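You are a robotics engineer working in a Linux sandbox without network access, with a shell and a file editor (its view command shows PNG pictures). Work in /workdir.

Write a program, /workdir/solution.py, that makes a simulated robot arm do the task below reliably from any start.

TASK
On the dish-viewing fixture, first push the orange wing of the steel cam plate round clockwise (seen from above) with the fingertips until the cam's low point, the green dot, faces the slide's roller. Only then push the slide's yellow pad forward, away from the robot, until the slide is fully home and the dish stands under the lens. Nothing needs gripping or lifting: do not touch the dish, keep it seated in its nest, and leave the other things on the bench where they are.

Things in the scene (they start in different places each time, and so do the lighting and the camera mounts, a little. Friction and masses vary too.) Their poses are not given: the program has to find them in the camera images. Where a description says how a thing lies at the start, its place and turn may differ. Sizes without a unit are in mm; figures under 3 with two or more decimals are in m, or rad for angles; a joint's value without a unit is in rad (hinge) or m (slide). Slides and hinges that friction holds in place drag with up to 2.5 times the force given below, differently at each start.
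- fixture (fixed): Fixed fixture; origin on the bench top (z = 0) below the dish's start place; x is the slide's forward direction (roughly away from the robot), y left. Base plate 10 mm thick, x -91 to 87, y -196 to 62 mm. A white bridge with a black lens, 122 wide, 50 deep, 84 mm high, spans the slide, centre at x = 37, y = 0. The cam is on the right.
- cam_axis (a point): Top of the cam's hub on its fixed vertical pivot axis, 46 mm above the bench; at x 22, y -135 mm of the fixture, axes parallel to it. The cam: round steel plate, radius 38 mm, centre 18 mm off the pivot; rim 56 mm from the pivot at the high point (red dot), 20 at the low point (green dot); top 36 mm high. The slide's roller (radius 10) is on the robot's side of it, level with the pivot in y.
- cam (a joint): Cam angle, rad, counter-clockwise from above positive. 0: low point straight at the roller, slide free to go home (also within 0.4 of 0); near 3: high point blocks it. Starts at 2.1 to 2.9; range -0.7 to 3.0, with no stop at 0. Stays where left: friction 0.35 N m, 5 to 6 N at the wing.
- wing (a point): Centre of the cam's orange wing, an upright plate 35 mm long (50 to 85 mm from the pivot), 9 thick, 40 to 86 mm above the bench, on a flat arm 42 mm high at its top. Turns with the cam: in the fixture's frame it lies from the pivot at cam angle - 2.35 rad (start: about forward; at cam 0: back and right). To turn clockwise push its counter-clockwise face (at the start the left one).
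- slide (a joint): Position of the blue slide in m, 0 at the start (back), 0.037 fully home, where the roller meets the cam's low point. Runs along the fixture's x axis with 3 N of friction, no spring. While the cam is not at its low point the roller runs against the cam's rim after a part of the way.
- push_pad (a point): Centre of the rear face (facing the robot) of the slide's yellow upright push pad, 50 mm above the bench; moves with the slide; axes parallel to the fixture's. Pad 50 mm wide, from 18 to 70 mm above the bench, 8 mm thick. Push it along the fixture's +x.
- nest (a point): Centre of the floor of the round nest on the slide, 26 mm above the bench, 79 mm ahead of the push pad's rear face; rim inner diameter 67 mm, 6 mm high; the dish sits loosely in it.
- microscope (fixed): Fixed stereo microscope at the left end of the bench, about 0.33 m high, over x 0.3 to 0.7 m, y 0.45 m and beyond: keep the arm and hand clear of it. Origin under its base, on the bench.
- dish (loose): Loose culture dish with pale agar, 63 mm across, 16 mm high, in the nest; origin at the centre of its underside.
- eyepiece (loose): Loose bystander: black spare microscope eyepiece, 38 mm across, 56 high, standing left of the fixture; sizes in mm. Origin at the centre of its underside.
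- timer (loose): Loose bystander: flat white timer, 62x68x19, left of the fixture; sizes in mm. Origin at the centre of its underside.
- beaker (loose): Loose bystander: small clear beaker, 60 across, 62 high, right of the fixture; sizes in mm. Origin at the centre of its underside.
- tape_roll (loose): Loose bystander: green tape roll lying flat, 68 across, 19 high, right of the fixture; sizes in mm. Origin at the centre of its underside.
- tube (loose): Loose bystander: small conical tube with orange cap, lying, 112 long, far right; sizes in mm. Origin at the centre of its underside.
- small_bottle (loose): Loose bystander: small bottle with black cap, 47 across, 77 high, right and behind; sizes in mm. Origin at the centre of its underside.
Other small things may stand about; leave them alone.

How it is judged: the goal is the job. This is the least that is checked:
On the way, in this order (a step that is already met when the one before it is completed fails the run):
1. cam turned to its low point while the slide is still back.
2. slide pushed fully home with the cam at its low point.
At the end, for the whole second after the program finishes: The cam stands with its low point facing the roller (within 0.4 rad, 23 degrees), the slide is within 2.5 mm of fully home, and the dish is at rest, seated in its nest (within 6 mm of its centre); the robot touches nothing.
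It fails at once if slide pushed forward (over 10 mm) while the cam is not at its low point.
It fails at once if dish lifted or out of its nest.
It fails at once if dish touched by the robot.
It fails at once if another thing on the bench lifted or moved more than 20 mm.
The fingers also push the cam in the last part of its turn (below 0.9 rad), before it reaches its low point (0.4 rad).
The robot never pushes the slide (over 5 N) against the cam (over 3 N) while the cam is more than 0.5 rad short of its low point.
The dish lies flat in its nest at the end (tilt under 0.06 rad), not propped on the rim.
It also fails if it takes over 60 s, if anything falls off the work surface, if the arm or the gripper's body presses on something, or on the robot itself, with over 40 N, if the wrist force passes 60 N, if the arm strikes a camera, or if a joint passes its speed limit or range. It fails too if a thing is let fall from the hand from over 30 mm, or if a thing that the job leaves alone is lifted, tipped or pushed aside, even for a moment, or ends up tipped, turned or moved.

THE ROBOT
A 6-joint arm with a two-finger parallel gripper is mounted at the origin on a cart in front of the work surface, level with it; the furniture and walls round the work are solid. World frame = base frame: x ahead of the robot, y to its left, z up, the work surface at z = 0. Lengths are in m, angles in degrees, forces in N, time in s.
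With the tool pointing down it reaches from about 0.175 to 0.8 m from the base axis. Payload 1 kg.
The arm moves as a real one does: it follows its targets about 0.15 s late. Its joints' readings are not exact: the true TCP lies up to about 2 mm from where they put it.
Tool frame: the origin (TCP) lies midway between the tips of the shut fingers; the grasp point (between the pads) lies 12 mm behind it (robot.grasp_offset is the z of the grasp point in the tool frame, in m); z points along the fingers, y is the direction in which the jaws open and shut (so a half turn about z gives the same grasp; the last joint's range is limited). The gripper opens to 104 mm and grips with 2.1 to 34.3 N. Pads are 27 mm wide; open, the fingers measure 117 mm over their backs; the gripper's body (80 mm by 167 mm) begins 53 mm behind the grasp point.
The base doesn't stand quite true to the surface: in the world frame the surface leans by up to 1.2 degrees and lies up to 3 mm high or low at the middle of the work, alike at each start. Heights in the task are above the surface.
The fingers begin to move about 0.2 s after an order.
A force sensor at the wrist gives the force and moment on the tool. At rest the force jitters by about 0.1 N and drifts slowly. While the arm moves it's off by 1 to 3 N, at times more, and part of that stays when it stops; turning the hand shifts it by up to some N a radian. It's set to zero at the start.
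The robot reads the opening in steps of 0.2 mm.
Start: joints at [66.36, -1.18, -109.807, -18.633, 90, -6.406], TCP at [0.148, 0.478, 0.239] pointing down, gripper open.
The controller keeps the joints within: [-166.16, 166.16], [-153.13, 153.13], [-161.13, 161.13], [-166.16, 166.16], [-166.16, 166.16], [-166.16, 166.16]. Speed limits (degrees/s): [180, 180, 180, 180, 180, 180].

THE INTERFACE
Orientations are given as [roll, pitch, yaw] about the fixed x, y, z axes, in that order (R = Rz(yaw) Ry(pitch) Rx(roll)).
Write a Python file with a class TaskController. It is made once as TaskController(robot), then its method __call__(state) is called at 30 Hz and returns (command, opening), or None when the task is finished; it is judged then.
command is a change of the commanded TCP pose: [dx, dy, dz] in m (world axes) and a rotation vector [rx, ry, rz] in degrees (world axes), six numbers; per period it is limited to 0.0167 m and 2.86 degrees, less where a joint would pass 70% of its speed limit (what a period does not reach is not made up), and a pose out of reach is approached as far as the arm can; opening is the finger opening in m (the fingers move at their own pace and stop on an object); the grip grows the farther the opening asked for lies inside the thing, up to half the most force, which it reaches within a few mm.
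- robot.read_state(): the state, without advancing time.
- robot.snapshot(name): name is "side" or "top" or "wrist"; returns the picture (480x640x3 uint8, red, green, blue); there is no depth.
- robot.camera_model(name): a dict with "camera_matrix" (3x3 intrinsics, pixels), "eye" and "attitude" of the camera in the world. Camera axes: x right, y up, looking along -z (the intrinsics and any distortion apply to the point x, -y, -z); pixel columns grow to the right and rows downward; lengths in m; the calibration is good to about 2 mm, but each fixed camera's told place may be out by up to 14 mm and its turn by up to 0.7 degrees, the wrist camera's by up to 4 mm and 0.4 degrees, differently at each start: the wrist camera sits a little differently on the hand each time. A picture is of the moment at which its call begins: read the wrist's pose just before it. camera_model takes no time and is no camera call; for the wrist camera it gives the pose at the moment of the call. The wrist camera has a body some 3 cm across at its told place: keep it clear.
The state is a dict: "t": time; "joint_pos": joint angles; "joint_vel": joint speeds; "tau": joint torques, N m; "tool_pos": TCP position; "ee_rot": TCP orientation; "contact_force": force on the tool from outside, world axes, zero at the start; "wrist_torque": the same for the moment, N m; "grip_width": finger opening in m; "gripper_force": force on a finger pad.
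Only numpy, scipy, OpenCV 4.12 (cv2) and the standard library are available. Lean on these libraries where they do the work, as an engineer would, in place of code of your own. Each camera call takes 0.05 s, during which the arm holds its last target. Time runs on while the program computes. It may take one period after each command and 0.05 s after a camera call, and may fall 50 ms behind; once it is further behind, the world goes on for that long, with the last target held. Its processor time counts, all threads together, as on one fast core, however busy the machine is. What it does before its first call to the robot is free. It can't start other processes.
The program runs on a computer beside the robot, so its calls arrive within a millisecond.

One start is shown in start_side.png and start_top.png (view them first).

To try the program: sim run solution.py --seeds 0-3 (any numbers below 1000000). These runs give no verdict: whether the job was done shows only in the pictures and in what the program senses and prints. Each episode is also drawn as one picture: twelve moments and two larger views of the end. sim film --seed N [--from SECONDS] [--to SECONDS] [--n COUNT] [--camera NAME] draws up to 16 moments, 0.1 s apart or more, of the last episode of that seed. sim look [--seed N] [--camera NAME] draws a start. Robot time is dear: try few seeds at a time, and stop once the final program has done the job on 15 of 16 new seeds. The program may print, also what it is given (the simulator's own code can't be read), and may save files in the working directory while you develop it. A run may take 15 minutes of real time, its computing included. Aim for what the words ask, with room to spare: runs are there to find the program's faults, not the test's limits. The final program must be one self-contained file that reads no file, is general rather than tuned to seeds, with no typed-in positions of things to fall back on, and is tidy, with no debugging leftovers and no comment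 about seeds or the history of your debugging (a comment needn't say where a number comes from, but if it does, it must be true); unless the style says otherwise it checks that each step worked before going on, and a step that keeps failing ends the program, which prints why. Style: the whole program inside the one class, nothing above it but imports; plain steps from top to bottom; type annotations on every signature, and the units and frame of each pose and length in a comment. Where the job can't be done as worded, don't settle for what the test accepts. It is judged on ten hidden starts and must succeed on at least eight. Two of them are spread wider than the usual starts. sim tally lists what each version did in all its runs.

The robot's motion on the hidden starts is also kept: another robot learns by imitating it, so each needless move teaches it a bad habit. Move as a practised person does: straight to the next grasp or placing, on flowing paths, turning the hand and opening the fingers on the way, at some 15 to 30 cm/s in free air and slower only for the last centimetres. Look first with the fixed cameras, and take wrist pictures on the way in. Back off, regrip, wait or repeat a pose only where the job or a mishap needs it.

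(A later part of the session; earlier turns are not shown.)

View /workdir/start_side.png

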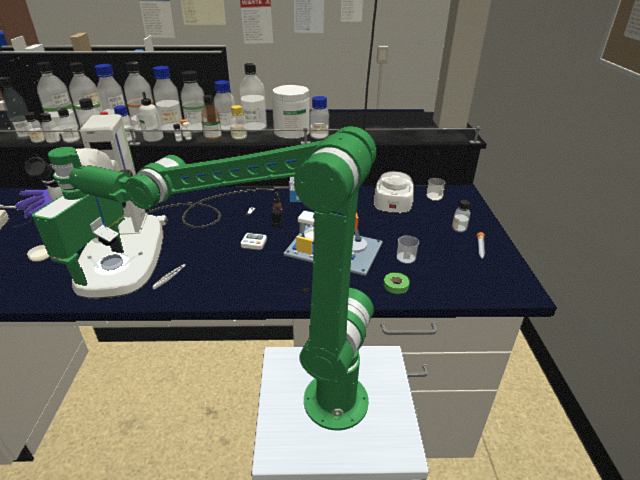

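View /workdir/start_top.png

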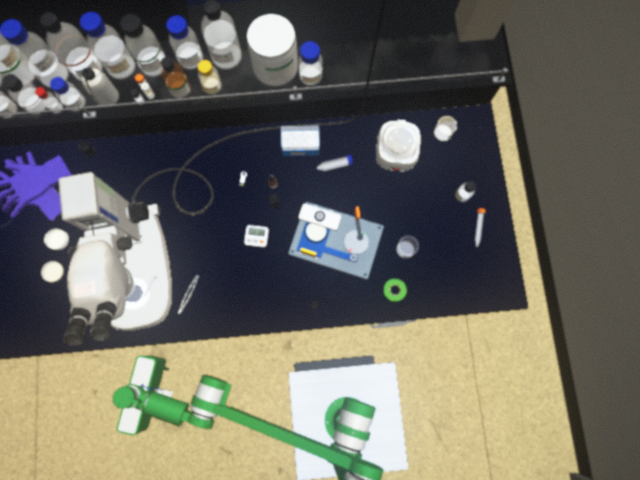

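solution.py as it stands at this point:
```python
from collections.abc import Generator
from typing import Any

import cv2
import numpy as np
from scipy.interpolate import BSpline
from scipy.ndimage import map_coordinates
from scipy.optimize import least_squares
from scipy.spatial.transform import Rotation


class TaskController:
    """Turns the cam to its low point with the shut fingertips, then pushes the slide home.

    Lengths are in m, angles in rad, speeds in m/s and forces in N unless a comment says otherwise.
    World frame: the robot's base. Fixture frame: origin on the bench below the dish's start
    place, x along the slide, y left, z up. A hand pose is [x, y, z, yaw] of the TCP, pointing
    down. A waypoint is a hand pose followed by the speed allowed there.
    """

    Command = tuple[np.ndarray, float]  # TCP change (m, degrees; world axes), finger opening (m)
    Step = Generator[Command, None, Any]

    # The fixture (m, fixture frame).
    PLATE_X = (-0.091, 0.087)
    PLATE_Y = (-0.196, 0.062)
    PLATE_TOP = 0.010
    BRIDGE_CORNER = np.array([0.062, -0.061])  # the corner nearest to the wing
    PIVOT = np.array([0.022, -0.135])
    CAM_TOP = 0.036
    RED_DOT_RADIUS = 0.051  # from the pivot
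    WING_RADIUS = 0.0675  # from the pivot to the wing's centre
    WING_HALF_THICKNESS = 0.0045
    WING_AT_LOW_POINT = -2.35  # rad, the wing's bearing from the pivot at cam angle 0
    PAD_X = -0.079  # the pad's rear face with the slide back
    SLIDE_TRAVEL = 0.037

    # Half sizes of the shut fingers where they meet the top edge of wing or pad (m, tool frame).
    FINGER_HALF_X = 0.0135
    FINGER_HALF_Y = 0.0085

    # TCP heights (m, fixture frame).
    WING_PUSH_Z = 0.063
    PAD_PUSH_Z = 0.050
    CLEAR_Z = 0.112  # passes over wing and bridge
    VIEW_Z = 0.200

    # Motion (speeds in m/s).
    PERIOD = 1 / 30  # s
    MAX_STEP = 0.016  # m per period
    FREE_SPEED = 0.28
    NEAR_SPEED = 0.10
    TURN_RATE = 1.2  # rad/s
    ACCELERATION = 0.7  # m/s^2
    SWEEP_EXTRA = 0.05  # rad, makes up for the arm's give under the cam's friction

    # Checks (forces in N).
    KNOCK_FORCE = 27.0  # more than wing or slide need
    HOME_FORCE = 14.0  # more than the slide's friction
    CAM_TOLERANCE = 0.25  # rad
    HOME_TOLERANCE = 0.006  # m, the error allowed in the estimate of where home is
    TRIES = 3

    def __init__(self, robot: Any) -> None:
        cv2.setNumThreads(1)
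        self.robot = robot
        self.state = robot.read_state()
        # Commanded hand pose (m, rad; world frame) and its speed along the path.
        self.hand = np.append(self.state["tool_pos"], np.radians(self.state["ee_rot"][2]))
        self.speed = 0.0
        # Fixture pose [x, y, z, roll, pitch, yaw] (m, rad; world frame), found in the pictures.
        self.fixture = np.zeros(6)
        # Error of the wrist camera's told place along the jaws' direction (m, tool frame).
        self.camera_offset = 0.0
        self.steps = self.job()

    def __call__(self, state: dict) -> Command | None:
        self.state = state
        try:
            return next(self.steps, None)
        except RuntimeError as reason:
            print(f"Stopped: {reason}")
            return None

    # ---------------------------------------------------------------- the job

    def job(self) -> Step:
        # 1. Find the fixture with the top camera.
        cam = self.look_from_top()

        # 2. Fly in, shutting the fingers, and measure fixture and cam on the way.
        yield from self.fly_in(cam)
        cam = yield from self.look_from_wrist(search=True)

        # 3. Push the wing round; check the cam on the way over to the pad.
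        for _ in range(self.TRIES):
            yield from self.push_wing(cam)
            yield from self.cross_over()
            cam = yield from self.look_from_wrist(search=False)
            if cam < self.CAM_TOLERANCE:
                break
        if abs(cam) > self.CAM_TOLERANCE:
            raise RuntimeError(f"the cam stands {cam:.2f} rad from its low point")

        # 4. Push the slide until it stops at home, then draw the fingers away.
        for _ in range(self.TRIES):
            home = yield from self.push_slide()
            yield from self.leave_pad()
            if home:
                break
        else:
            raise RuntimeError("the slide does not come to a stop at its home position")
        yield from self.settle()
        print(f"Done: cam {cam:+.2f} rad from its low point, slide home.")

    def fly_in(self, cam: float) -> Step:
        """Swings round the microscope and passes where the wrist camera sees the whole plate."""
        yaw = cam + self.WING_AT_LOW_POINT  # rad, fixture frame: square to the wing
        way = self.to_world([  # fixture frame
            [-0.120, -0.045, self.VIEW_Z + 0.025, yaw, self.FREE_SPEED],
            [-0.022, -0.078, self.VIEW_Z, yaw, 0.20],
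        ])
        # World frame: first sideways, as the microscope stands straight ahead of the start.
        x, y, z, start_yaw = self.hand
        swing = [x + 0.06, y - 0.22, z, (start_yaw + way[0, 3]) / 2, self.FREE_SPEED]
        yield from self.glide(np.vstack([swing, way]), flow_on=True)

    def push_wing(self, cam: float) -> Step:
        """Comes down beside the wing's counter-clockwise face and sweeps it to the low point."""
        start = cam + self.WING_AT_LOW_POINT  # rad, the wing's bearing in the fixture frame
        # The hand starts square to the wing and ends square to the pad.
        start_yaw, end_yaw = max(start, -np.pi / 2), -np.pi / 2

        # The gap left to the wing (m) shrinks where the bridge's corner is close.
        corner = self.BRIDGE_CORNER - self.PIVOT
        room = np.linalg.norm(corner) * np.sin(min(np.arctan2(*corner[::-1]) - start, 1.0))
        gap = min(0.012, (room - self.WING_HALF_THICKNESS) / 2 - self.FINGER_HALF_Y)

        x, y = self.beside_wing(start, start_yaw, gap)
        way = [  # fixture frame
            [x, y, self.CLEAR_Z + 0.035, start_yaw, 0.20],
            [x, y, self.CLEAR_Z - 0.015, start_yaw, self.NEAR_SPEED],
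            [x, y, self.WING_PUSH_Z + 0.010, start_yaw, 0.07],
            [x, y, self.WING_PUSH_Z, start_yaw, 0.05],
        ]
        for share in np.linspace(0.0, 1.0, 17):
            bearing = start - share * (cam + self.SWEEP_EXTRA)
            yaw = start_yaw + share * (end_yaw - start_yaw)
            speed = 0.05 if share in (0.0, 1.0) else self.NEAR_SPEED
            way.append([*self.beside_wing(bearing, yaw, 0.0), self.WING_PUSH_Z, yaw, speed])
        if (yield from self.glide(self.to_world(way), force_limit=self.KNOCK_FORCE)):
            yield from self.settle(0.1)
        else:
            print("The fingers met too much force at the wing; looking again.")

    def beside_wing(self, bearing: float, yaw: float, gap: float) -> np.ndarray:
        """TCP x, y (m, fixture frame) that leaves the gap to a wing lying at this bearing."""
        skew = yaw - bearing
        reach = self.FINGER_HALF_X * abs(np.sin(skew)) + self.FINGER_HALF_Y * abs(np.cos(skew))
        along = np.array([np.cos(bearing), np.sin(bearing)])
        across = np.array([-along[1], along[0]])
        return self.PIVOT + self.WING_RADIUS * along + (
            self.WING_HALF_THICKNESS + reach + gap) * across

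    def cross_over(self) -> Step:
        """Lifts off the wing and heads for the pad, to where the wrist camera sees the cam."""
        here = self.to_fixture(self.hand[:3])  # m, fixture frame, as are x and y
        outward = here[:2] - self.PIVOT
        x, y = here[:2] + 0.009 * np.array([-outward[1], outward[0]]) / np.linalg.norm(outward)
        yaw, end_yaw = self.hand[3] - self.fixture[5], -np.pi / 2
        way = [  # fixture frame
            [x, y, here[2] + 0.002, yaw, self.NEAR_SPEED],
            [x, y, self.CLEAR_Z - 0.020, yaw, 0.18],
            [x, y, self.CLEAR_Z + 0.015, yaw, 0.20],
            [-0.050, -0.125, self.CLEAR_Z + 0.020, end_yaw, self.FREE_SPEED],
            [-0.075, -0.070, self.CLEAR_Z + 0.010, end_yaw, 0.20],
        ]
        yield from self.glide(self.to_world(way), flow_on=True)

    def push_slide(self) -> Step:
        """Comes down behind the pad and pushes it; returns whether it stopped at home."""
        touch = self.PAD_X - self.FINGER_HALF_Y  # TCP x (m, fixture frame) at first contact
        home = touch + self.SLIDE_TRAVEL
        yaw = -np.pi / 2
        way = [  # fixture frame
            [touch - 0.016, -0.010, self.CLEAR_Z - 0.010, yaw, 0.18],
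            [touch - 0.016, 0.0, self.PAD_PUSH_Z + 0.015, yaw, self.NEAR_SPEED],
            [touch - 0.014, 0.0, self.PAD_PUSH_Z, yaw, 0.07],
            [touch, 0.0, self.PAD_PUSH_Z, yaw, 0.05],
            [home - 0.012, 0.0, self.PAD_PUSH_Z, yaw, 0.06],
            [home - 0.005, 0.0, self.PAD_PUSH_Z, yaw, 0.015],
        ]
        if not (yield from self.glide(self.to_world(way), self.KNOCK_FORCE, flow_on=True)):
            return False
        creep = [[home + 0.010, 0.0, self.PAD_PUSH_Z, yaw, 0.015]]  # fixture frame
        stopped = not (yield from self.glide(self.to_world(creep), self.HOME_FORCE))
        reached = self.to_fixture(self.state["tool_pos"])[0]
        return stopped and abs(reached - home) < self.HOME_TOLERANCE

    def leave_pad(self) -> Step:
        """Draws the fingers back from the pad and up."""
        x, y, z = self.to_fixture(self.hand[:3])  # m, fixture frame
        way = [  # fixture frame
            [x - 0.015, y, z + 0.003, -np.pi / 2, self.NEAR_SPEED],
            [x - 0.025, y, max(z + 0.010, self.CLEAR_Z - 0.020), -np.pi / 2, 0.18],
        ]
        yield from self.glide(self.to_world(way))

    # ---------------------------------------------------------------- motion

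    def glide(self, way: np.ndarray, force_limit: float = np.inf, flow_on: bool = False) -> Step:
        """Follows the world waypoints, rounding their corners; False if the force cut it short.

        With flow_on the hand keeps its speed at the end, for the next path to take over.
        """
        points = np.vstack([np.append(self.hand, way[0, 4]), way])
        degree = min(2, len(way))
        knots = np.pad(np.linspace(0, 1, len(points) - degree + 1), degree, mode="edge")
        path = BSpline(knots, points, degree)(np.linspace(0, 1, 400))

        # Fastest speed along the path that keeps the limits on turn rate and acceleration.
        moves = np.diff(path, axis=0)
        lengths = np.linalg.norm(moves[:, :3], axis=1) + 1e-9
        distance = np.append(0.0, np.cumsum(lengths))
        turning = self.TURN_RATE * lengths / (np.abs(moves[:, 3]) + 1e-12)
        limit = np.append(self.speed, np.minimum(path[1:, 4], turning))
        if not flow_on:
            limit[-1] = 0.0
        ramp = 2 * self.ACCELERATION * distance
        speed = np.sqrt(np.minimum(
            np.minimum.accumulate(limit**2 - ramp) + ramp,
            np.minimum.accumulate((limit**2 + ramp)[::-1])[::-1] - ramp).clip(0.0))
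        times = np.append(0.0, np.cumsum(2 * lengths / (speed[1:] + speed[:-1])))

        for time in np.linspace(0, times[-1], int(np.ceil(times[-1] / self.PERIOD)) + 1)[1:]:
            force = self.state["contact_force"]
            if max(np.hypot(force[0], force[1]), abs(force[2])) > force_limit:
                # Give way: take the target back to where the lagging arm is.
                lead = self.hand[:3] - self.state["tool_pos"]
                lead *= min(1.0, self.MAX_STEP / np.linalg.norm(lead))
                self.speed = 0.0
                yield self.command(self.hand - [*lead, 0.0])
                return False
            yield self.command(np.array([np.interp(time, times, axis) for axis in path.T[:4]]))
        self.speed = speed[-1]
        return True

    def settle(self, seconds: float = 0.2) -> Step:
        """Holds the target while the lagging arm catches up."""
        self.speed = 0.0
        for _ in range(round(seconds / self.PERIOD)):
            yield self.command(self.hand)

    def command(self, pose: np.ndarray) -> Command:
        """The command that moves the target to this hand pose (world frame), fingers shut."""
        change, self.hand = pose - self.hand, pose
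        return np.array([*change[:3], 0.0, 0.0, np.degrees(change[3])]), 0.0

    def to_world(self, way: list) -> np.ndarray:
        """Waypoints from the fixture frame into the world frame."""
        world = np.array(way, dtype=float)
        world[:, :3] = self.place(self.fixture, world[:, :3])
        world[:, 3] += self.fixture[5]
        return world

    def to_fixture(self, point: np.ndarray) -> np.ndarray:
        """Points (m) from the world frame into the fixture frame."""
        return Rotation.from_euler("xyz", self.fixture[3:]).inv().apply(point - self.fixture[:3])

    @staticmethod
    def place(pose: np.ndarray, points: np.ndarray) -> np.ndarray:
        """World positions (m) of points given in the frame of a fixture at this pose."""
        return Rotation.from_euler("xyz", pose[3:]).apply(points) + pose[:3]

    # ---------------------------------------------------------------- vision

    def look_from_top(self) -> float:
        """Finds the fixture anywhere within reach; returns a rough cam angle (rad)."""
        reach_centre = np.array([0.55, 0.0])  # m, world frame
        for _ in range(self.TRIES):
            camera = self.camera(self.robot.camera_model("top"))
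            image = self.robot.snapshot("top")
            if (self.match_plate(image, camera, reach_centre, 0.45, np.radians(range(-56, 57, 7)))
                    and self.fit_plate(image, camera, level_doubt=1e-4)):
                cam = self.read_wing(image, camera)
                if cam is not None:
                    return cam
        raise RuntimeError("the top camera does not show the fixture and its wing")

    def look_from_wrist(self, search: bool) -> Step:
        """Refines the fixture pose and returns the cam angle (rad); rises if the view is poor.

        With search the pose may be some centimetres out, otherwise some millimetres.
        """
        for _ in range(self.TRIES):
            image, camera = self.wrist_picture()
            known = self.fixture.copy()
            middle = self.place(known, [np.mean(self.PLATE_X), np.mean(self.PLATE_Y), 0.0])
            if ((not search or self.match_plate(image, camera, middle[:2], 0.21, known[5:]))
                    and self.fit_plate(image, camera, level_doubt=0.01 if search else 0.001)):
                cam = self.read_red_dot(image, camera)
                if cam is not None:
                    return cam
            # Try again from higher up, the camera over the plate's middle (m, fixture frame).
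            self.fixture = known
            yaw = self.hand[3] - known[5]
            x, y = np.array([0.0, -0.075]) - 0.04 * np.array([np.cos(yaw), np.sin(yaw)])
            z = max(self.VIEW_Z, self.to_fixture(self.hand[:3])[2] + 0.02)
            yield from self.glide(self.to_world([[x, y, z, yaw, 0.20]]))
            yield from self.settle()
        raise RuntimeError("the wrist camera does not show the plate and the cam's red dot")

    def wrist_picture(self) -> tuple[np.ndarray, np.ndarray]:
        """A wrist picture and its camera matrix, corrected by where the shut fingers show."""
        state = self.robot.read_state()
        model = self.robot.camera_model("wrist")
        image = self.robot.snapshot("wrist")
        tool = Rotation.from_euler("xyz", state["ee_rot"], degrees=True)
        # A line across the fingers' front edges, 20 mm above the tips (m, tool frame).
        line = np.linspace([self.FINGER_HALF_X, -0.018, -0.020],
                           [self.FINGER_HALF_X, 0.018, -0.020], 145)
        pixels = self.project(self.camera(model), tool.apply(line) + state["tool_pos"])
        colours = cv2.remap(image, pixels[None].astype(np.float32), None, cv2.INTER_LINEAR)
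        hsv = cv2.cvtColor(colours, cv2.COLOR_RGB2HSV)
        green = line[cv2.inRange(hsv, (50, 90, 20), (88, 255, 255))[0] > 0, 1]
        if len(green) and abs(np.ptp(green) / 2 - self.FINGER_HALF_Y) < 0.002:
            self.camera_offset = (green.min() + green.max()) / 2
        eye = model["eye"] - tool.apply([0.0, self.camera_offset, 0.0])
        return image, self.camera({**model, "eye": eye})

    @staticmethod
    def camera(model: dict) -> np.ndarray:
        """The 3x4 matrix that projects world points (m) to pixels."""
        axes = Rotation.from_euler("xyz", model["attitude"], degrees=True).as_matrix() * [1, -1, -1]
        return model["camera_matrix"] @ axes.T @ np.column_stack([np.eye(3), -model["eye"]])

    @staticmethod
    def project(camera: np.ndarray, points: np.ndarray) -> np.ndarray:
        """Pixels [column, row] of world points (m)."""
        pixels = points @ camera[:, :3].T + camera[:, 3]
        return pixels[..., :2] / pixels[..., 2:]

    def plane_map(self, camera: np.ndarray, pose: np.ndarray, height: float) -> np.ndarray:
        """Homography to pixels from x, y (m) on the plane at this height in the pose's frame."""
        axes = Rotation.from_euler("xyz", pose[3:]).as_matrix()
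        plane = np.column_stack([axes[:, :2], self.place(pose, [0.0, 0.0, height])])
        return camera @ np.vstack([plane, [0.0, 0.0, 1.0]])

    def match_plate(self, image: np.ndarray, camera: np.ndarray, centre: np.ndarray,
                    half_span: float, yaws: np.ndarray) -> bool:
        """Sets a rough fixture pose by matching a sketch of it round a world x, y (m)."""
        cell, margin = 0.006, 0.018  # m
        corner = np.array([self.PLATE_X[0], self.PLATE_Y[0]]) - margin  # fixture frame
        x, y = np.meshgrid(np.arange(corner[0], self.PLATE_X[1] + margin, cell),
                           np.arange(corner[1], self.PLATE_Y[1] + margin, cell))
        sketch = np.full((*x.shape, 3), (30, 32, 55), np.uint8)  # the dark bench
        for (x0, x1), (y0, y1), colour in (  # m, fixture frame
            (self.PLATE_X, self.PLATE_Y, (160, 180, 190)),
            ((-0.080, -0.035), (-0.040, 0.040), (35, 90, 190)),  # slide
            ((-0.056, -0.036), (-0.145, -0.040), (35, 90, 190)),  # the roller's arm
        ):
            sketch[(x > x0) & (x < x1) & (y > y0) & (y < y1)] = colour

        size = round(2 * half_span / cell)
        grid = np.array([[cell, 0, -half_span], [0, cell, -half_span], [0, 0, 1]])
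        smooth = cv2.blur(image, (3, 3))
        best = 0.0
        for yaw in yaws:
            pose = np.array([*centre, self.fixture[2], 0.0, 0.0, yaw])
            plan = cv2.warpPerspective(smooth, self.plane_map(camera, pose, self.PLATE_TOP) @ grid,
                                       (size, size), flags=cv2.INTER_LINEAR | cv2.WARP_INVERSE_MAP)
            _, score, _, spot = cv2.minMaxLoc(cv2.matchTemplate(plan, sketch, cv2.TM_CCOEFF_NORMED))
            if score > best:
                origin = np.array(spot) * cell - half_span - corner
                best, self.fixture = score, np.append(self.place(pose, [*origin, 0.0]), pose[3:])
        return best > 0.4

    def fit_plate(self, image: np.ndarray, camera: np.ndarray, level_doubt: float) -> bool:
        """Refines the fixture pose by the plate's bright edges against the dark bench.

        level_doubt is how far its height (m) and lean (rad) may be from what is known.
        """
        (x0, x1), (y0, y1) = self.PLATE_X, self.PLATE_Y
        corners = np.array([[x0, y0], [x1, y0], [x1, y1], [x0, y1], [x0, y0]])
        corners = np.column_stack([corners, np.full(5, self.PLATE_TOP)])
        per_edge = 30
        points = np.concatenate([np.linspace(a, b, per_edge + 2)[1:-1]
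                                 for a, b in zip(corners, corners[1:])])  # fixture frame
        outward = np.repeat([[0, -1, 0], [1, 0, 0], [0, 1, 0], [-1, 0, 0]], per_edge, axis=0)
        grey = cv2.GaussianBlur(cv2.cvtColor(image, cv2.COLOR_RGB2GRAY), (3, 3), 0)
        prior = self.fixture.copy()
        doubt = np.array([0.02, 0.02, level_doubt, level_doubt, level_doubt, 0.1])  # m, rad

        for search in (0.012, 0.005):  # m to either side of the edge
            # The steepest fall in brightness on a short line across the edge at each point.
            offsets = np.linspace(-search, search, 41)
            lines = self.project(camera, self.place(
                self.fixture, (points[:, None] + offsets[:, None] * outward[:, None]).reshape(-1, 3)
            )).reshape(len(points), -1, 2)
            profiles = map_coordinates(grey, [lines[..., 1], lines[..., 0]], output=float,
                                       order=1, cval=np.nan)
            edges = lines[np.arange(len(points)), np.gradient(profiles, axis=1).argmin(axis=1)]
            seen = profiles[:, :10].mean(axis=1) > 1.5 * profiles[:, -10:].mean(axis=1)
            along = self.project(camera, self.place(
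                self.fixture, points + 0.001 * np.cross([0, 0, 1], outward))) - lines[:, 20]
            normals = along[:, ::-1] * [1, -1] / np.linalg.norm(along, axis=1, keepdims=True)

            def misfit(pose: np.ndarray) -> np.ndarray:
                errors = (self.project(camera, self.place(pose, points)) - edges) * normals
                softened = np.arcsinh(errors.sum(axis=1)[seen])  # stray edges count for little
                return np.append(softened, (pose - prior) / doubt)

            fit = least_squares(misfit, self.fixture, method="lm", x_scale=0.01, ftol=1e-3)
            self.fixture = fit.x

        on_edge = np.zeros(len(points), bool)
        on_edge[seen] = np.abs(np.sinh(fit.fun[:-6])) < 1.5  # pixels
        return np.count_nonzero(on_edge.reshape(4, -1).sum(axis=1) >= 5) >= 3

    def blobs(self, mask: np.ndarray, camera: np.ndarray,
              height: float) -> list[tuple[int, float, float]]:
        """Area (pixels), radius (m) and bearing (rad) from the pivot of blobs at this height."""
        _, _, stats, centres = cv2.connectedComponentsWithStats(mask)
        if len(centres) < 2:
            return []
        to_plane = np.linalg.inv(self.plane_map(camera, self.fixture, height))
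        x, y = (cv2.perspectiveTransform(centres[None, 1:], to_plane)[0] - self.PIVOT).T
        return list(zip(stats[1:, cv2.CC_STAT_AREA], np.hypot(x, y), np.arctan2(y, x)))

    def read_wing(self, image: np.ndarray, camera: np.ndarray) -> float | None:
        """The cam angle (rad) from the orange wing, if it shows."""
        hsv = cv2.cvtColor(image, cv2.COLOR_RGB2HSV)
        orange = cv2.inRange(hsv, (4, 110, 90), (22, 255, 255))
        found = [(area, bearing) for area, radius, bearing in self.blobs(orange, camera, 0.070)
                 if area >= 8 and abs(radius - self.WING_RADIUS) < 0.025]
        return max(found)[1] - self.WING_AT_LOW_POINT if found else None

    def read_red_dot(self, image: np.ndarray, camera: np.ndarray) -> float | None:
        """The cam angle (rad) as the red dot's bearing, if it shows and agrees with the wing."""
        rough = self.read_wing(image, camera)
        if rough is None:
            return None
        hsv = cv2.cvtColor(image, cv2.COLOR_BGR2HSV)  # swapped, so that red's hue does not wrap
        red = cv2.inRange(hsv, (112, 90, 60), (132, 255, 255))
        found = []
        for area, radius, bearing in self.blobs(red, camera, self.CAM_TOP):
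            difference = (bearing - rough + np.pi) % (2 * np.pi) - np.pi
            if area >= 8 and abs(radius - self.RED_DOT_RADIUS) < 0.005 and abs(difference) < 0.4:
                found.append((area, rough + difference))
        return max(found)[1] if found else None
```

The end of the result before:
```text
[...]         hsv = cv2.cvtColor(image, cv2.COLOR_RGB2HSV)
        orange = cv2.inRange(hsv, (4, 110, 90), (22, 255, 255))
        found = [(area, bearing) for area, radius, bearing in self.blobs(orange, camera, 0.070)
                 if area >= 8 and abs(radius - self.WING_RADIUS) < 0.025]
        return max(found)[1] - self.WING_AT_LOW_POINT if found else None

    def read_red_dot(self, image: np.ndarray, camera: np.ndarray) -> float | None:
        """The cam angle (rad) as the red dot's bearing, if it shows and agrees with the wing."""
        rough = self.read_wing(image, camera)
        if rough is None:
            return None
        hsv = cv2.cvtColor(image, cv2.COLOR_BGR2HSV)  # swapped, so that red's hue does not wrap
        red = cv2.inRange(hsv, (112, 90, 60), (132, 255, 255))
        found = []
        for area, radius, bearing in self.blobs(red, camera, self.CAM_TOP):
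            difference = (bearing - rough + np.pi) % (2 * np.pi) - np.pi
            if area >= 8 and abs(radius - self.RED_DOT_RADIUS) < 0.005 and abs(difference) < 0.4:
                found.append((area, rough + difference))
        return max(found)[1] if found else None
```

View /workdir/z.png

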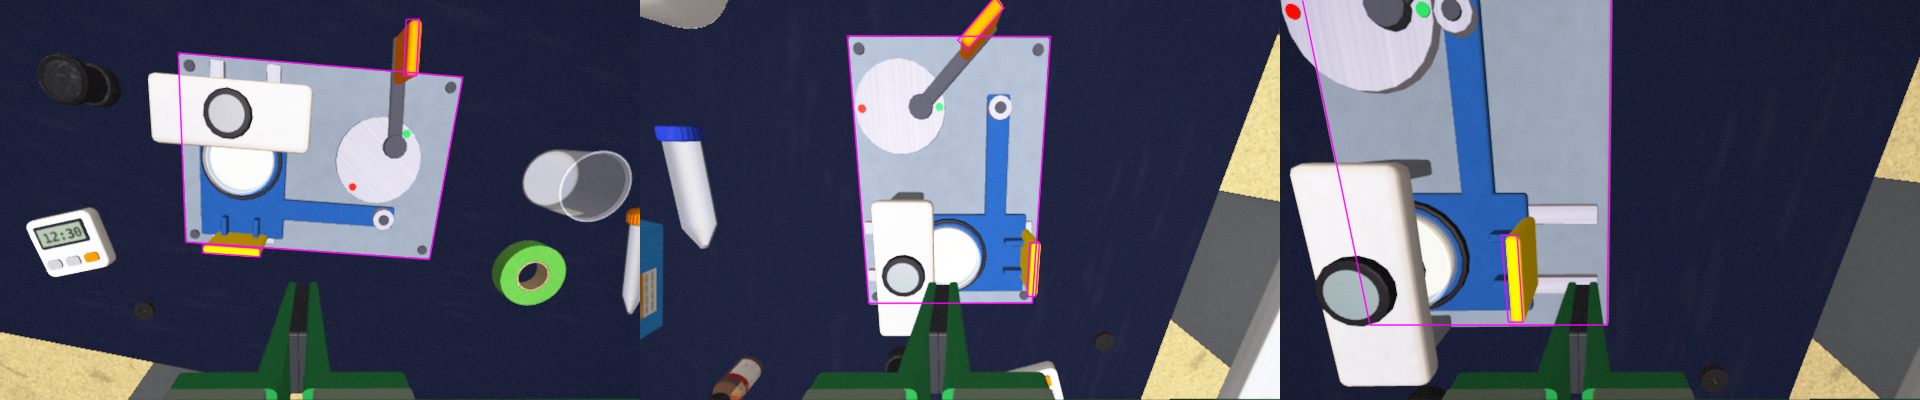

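```bash
cd /workdir; python3 - <<'E'
import pickle,glob,cv2,numpy as np
src=open('solution.py').read().replace("return best > 0.4","print(round(best,2),end=' '); return best > 0.4")
ns={}; exec(src,ns); T=ns['TaskController']
from scipy.spatial.transform import Rotation as Ro
class R:
    a=0
    def read_state(s): return s.p[2]
    def camera_model(s,n):
        m=dict(s.p[1])
        if n=='top':
            Z=Ro.from_euler('z',s.a,degrees=True); c=np.array([.56,.02,0])
            m['eye']=Z.apply(m['eye']-c)+c; m['attitude']=(Z*Ro.from_euler('xyz',m['attitude'],degrees=True)).as_euler('xyz',degrees=True)
        return m
    def snapshot(s,n): return s.p[3]
for f in sorted(glob.glob('d/r*.pkl')):
    P,L,K=pickle.load(open(f,'rb')); r=R(); 
    for a in (-33,-17.5,10.3,24.6,0):
        r.a=a; r.p=P[0]; c=T(r); cam=c.look_from_top(); print('(%.1f %.2f)'%(np.degrees(c.fixture[5])-a,cam),end=' ')
    r.p=P[1]; next(c.look_from_wrist(True),None); print()
E
md5sum solution.py; sim run solution.py --seeds 100-107
```

```text
0.83 (20.7 2.56) 0.81 (20.6 2.56) 0.82 (20.6 2.56) 0.81 (20.6 2.56) 0.83 (20.7 2.56) 0.69 
0.81 (4.5 2.47) 0.81 (4.5 2.47) 0.82 (4.5 2.47) 0.82 (4.5 2.47) 0.79 (4.5 2.47) 0.69 
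0.84 (-7.1 2.83) 0.82 (-7.1 2.83) 0.82 (-7.1 2.83) 0.82 (-7.2 2.83) 0.85 (-7.1 2.83) 0.75 
0.86 (7.2 2.60) 0.84 (7.1 2.60) 0.82 (7.1 2.60) 0.84 (7.1 2.60) 0.87 (7.1 2.60) 0.74 
0.83 (9.7 2.61) 0.85 (9.5 2.62) 0.86 (9.6 2.62) 0.85 (9.6 2.62) 0.84 (9.5 2.62) 0.79 
0.82 (9.9 2.41) 0.84 (9.9 2.41) 0.83 (9.9 2.41) 0.84 (9.9 2.41) 0.82 (9.8 2.41) 0.76 
20cd56f7c96b28ab57a6c15d2049493f  solution.py
seed 100: ran (11.66 s, 0.07 s of it while the program computed)
  peaks (forces smoothed over 0.04 s; joint_speed as a share of its limit): {'wrist_N': 21.16, 'joint_speed': 0.4}
  printed:
    Done: cam +0.09 rad from its low point, slide home.
seed 101: ran (12.91 s, 0.23 s of it while the program computed)
  peaks (forces smoothed over 0.04 s; joint_speed as a share of its limit): {'wrist_N': 23.99, 'joint_speed': 0.37}
  printed:
    Done: cam +0.03 rad from its low point, slide home.
seed 102: ran (12.28 s, 0.17 s of it while the program computed)
  peaks (forces smoothed over 0.04 s; joint_speed as a share of its limit): {'wrist_N': 23.49, 'joint_speed': 0.39}
  printed:
    Done: cam +0.13 rad from its low point, slide home.
seed 103: ran (12.33 s, 0.08 s of it while the program computed)
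  peaks (forces smoothed over 0.04 s; joint_speed as a share of its limit): {'wrist_N': 24.28, 'joint_speed': 0.37}
  printed:
    Done: cam +0.04 rad from its low point, slide home.
seed 104: ran (12.12 s, 0.21 s of it while the program computed)
  peaks (forces smoothed over 0.04 s; joint_speed as a share of its limit): {'wrist_N': 22.59, 'joint_speed': 0.38}
  printed:
    Done: cam +0.08 rad from its low point, slide home.
seed 105: ran (11.91 s, 0.09 s of it while the program computed)
  peaks (forces smoothed over 0.04 s; joint_speed as a share of its limit): {'wrist_N': 22.34, 'joint_speed': 0.38}
  printed:
    Done: cam +0.12 rad from its low point, slide home.
seed 106: ran (12.16 s, 0.14 s of it while the program computed)
  peaks (forces smoothed over 0.04 s; joint_speed as a share of its limit): {'wrist_N': 25.53, 'joint_speed': 0.37}
  printed:
    Done: cam +0.04 rad from its low point, slide home.
seed 107: ran (12.17 s, 0.06 s of it while the program computed)
  peaks (forces smoothed over 0.04 s; joint_speed as a share of its limit): {'wrist_N': 20.93, 'joint_speed': 0.38}
  printed:
    Done: cam +0.06 rad from its low point, slide home.
seed 100 drawn, picture: /workdir/pics/film_16_100.png
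seed 101 drawn, picture: /workdir/pics/film_16_101.png
seed 102 drawn, picture: /workdir/pics/film_16_102.png
seed 103 drawn, picture: /workdir/pics/film_16_103.png
seed 104 drawn, picture: /workdir/pics/film_16_104.png
seed 105 drawn, picture: /workdir/pics/film_16_105.png
seed 106 drawn, picture: /workdir/pics/film_16_106.png
seed 107 drawn, picture: /workdir/pics/film_16_107.png
8 run
```

```bash
cd /workdir; cat > ends.py <<'E'
import cv2,glob,sys,numpy as np
I=[cv2.resize(cv2.imread(glob.glob(f'pics/film_*_{s}.png')[0])[675:],None,fx=.8,fy=.8,interpolation=cv2.INTER_AREA) for s in range(int(sys.argv[1]),int(sys.argv[1])+8)]
cv2.imwrite('z.png',np.vstack([np.hstack(I[k:k+2]) for k in range(0,8,2)]))
E
python3 ends.py 100
```

View /workdir/z.png

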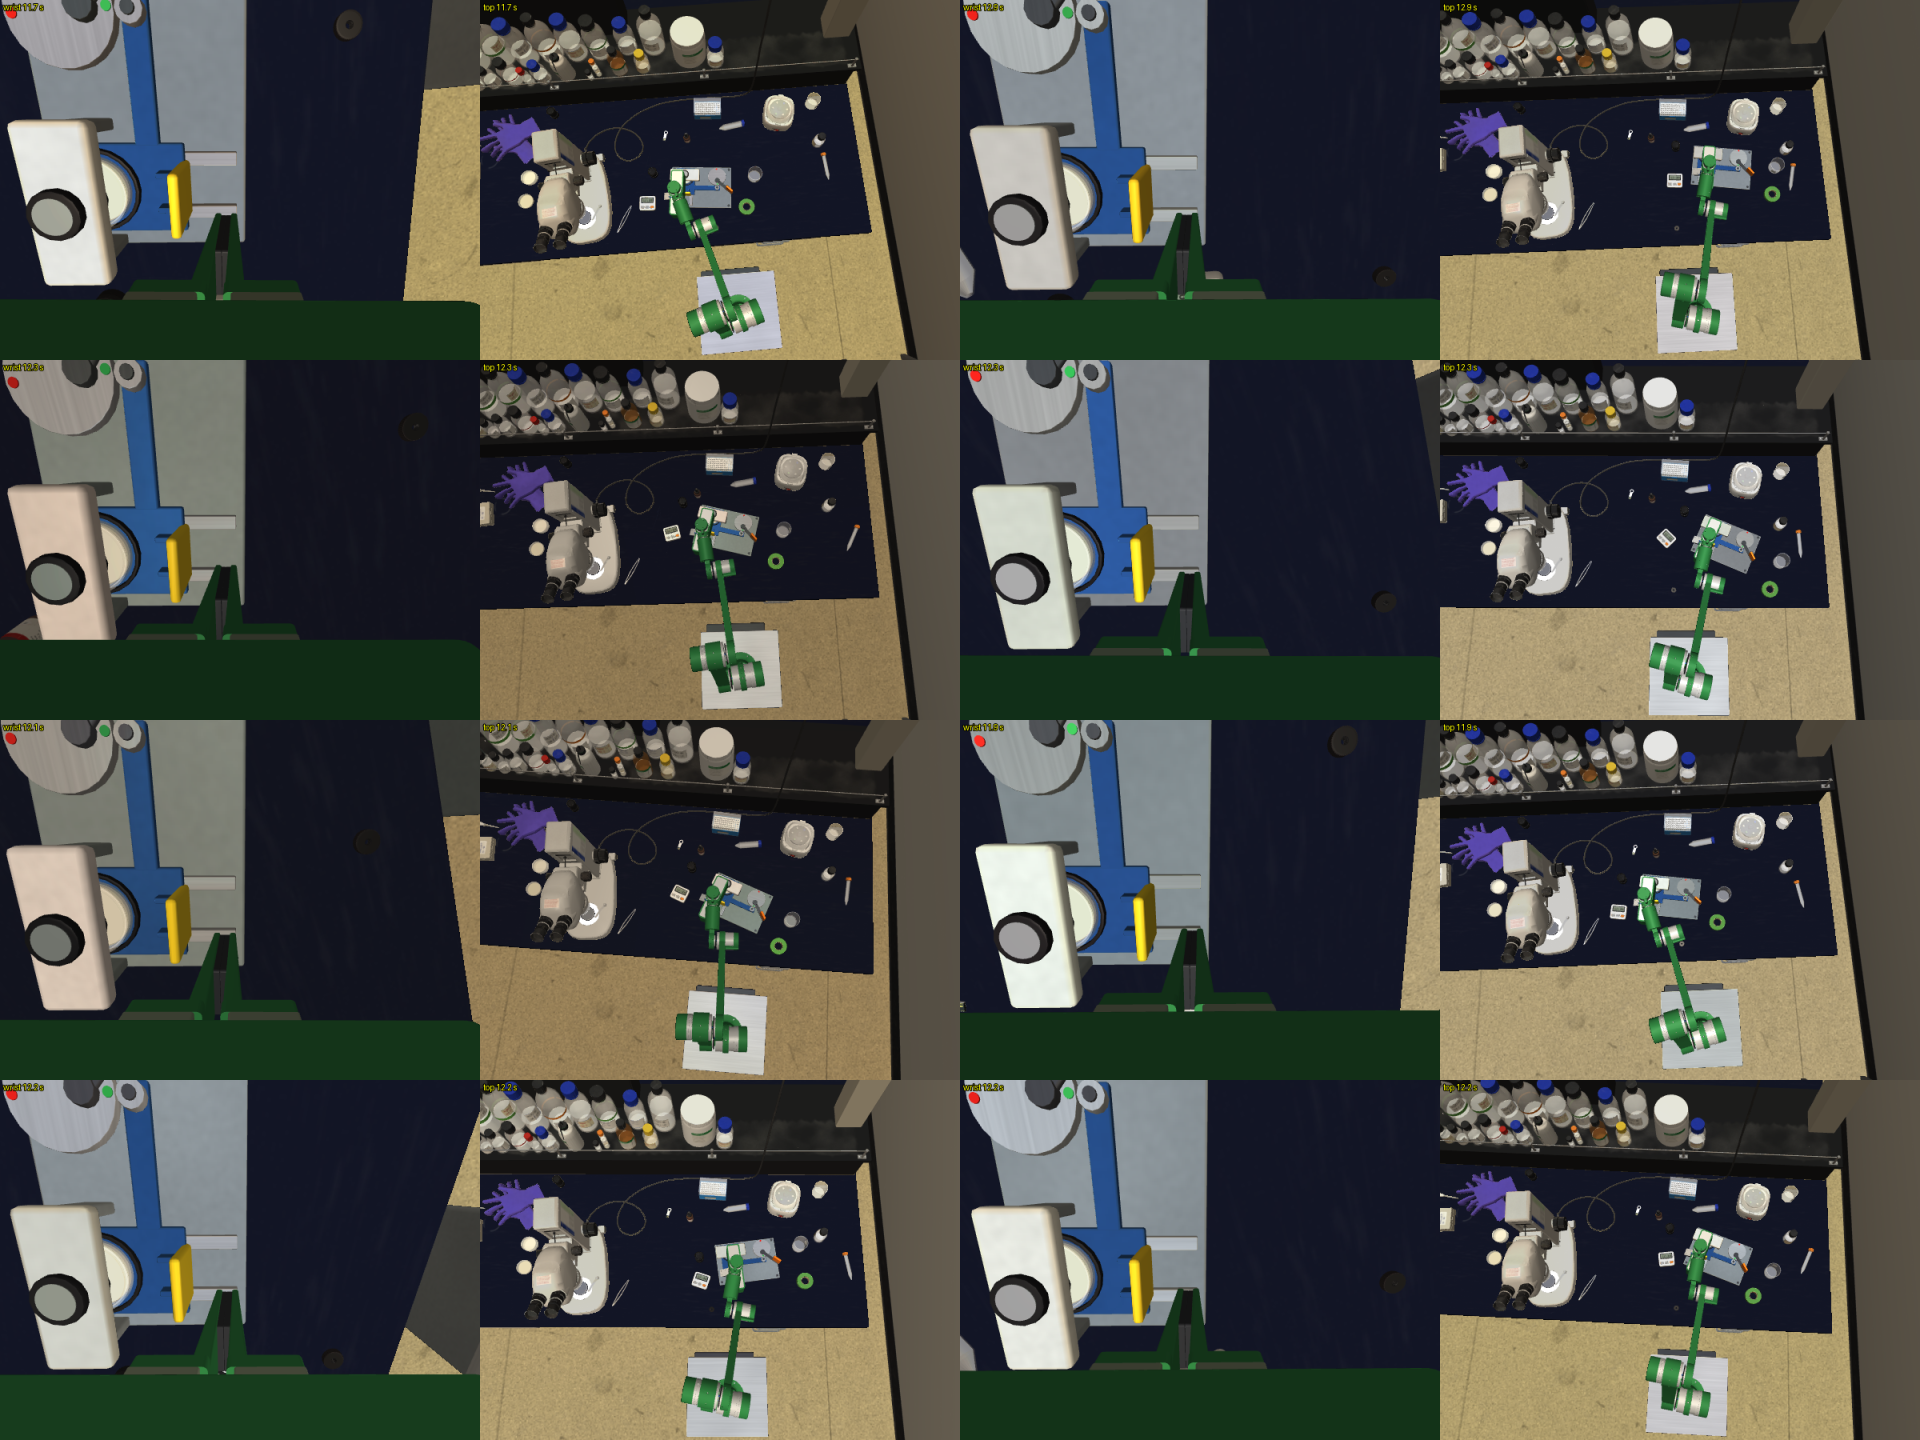

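```bash
cd /workdir; sim run solution.py --seeds 108-115 | grep -v drawn; python3 ends.py 108; md5sum solution.py; sim tally
```

View /workdir/z.png

```text
seed 108: ran (12.07 s, 0.18 s of it while the program computed)
  peaks (forces smoothed over 0.04 s; joint_speed as a share of its limit): {'wrist_N': 23.49, 'joint_speed': 0.35}
  printed:
    Done: cam -0.01 rad from its low point, slide home.
seed 109: ran (12.37 s, 0.18 s of it while the program computed)
  peaks (forces smoothed over 0.04 s; joint_speed as a share of its limit): {'wrist_N': 21.49, 'joint_speed': 0.4}
  printed:
    Done: cam +0.06 rad from its low point, slide home.
seed 110: ran (12.1 s, 0.18 s of it while the program computed)
  peaks (forces smoothed over 0.04 s; joint_speed as a share of its limit): {'wrist_N': 23.28, 'joint_speed': 0.33}
  printed:
    Done: cam +0.02 rad from its low point, slide home.
seed 111: ran (12.59 s, 0.21 s of it while the program computed)
  peaks (forces smoothed over 0.04 s; joint_speed as a share of its limit): {'wrist_N': 23.0, 'joint_speed': 0.38}
  printed:
    Done: cam +0.04 rad from its low point, slide home.
seed 112: ran (11.82 s, 0.27 s of it while the program computed)
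  peaks (forces smoothed over 0.04 s; joint_speed as a share of its limit): {'wrist_N': 23.74, 'joint_speed': 0.4}
  printed:
    Done: cam +0.15 rad from its low point, slide home.
seed 113: ran (12.43 s, 0.28 s of it while the program computed)
  peaks (forces smoothed over 0.04 s; joint_speed as a share of its limit): {'wrist_N': 24.29, 'joint_speed': 0.35}
  printed:
    Done: cam +0.09 rad from its low point, slide home.
seed 114: ran (12.47 s, 0.23 s of it while the program computed)
  peaks (forces smoothed over 0.04 s; joint_speed as a share of its limit): {'wrist_N': 23.34, 'joint_speed': 0.31}
  printed:
    Done: cam +0.05 rad from its low point, slide home.
seed 115: ran (12.16 s, 0.24 s of it while the program computed)
  peaks (forces smoothed over 0.04 s; joint_speed as a share of its limit): {'wrist_N': 26.1, 'joint_speed': 0.35}
  printed:
    Done: cam +0.05 rad from its low point, slide home.
8 run
20cd56f7c96b28ab57a6c15d2049493f  solution.py
version 1, probe.py: 1 runs, on seeds 1; peak wrist force 0 N, highest fall 0 mm, largest shift of a thing to be left alone 0 mm
version 2, probe.py: 1 runs, on seeds 2; peak wrist force 2 N, highest fall 0 mm, largest shift of a thing to be left alone 0 mm
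version 3, dev.py: 1 runs, on seeds 1; peak wrist force 24 N, highest fall 0 mm, largest shift of a thing to be left alone 0 mm
version 4, dev.py: 4 runs, on seeds 2-5; peak wrist force 24 N, highest fall 0 mm, largest shift of a thing to be left alone 0 mm
version 5, fault.py: 1 runs, on seeds 6; peak wrist force 24 N, highest fall 0 mm, largest shift of a thing to be left alone 0 mm
version 6, solution.py as it stands: 16 runs, on seeds 100-115; peak wrist force 26 N, highest fall 0 mm, largest shift of a thing to be left alone 0 mm
```

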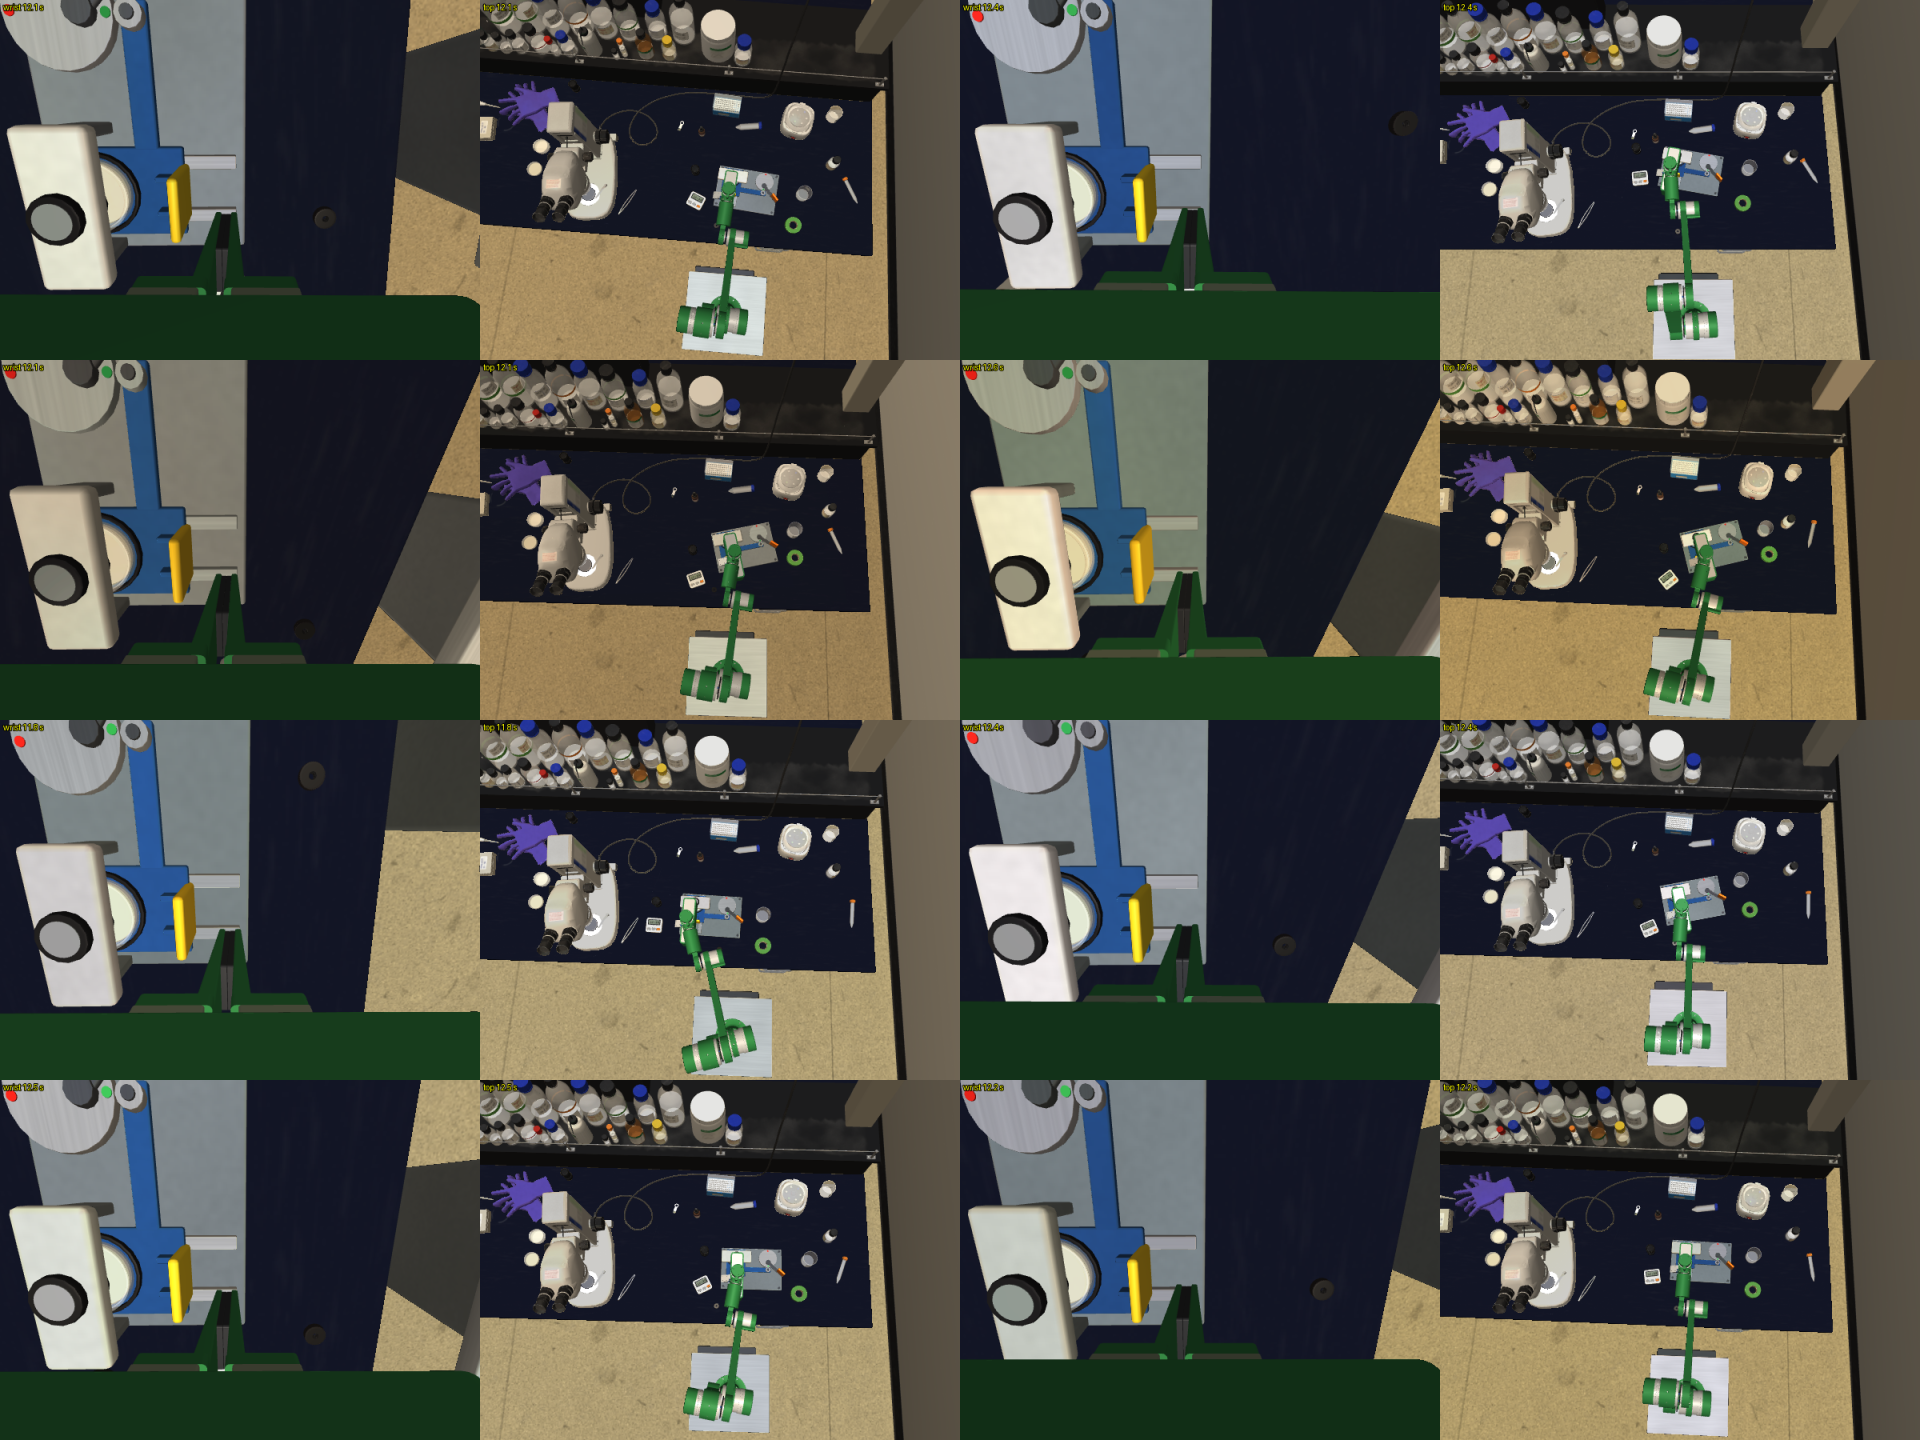

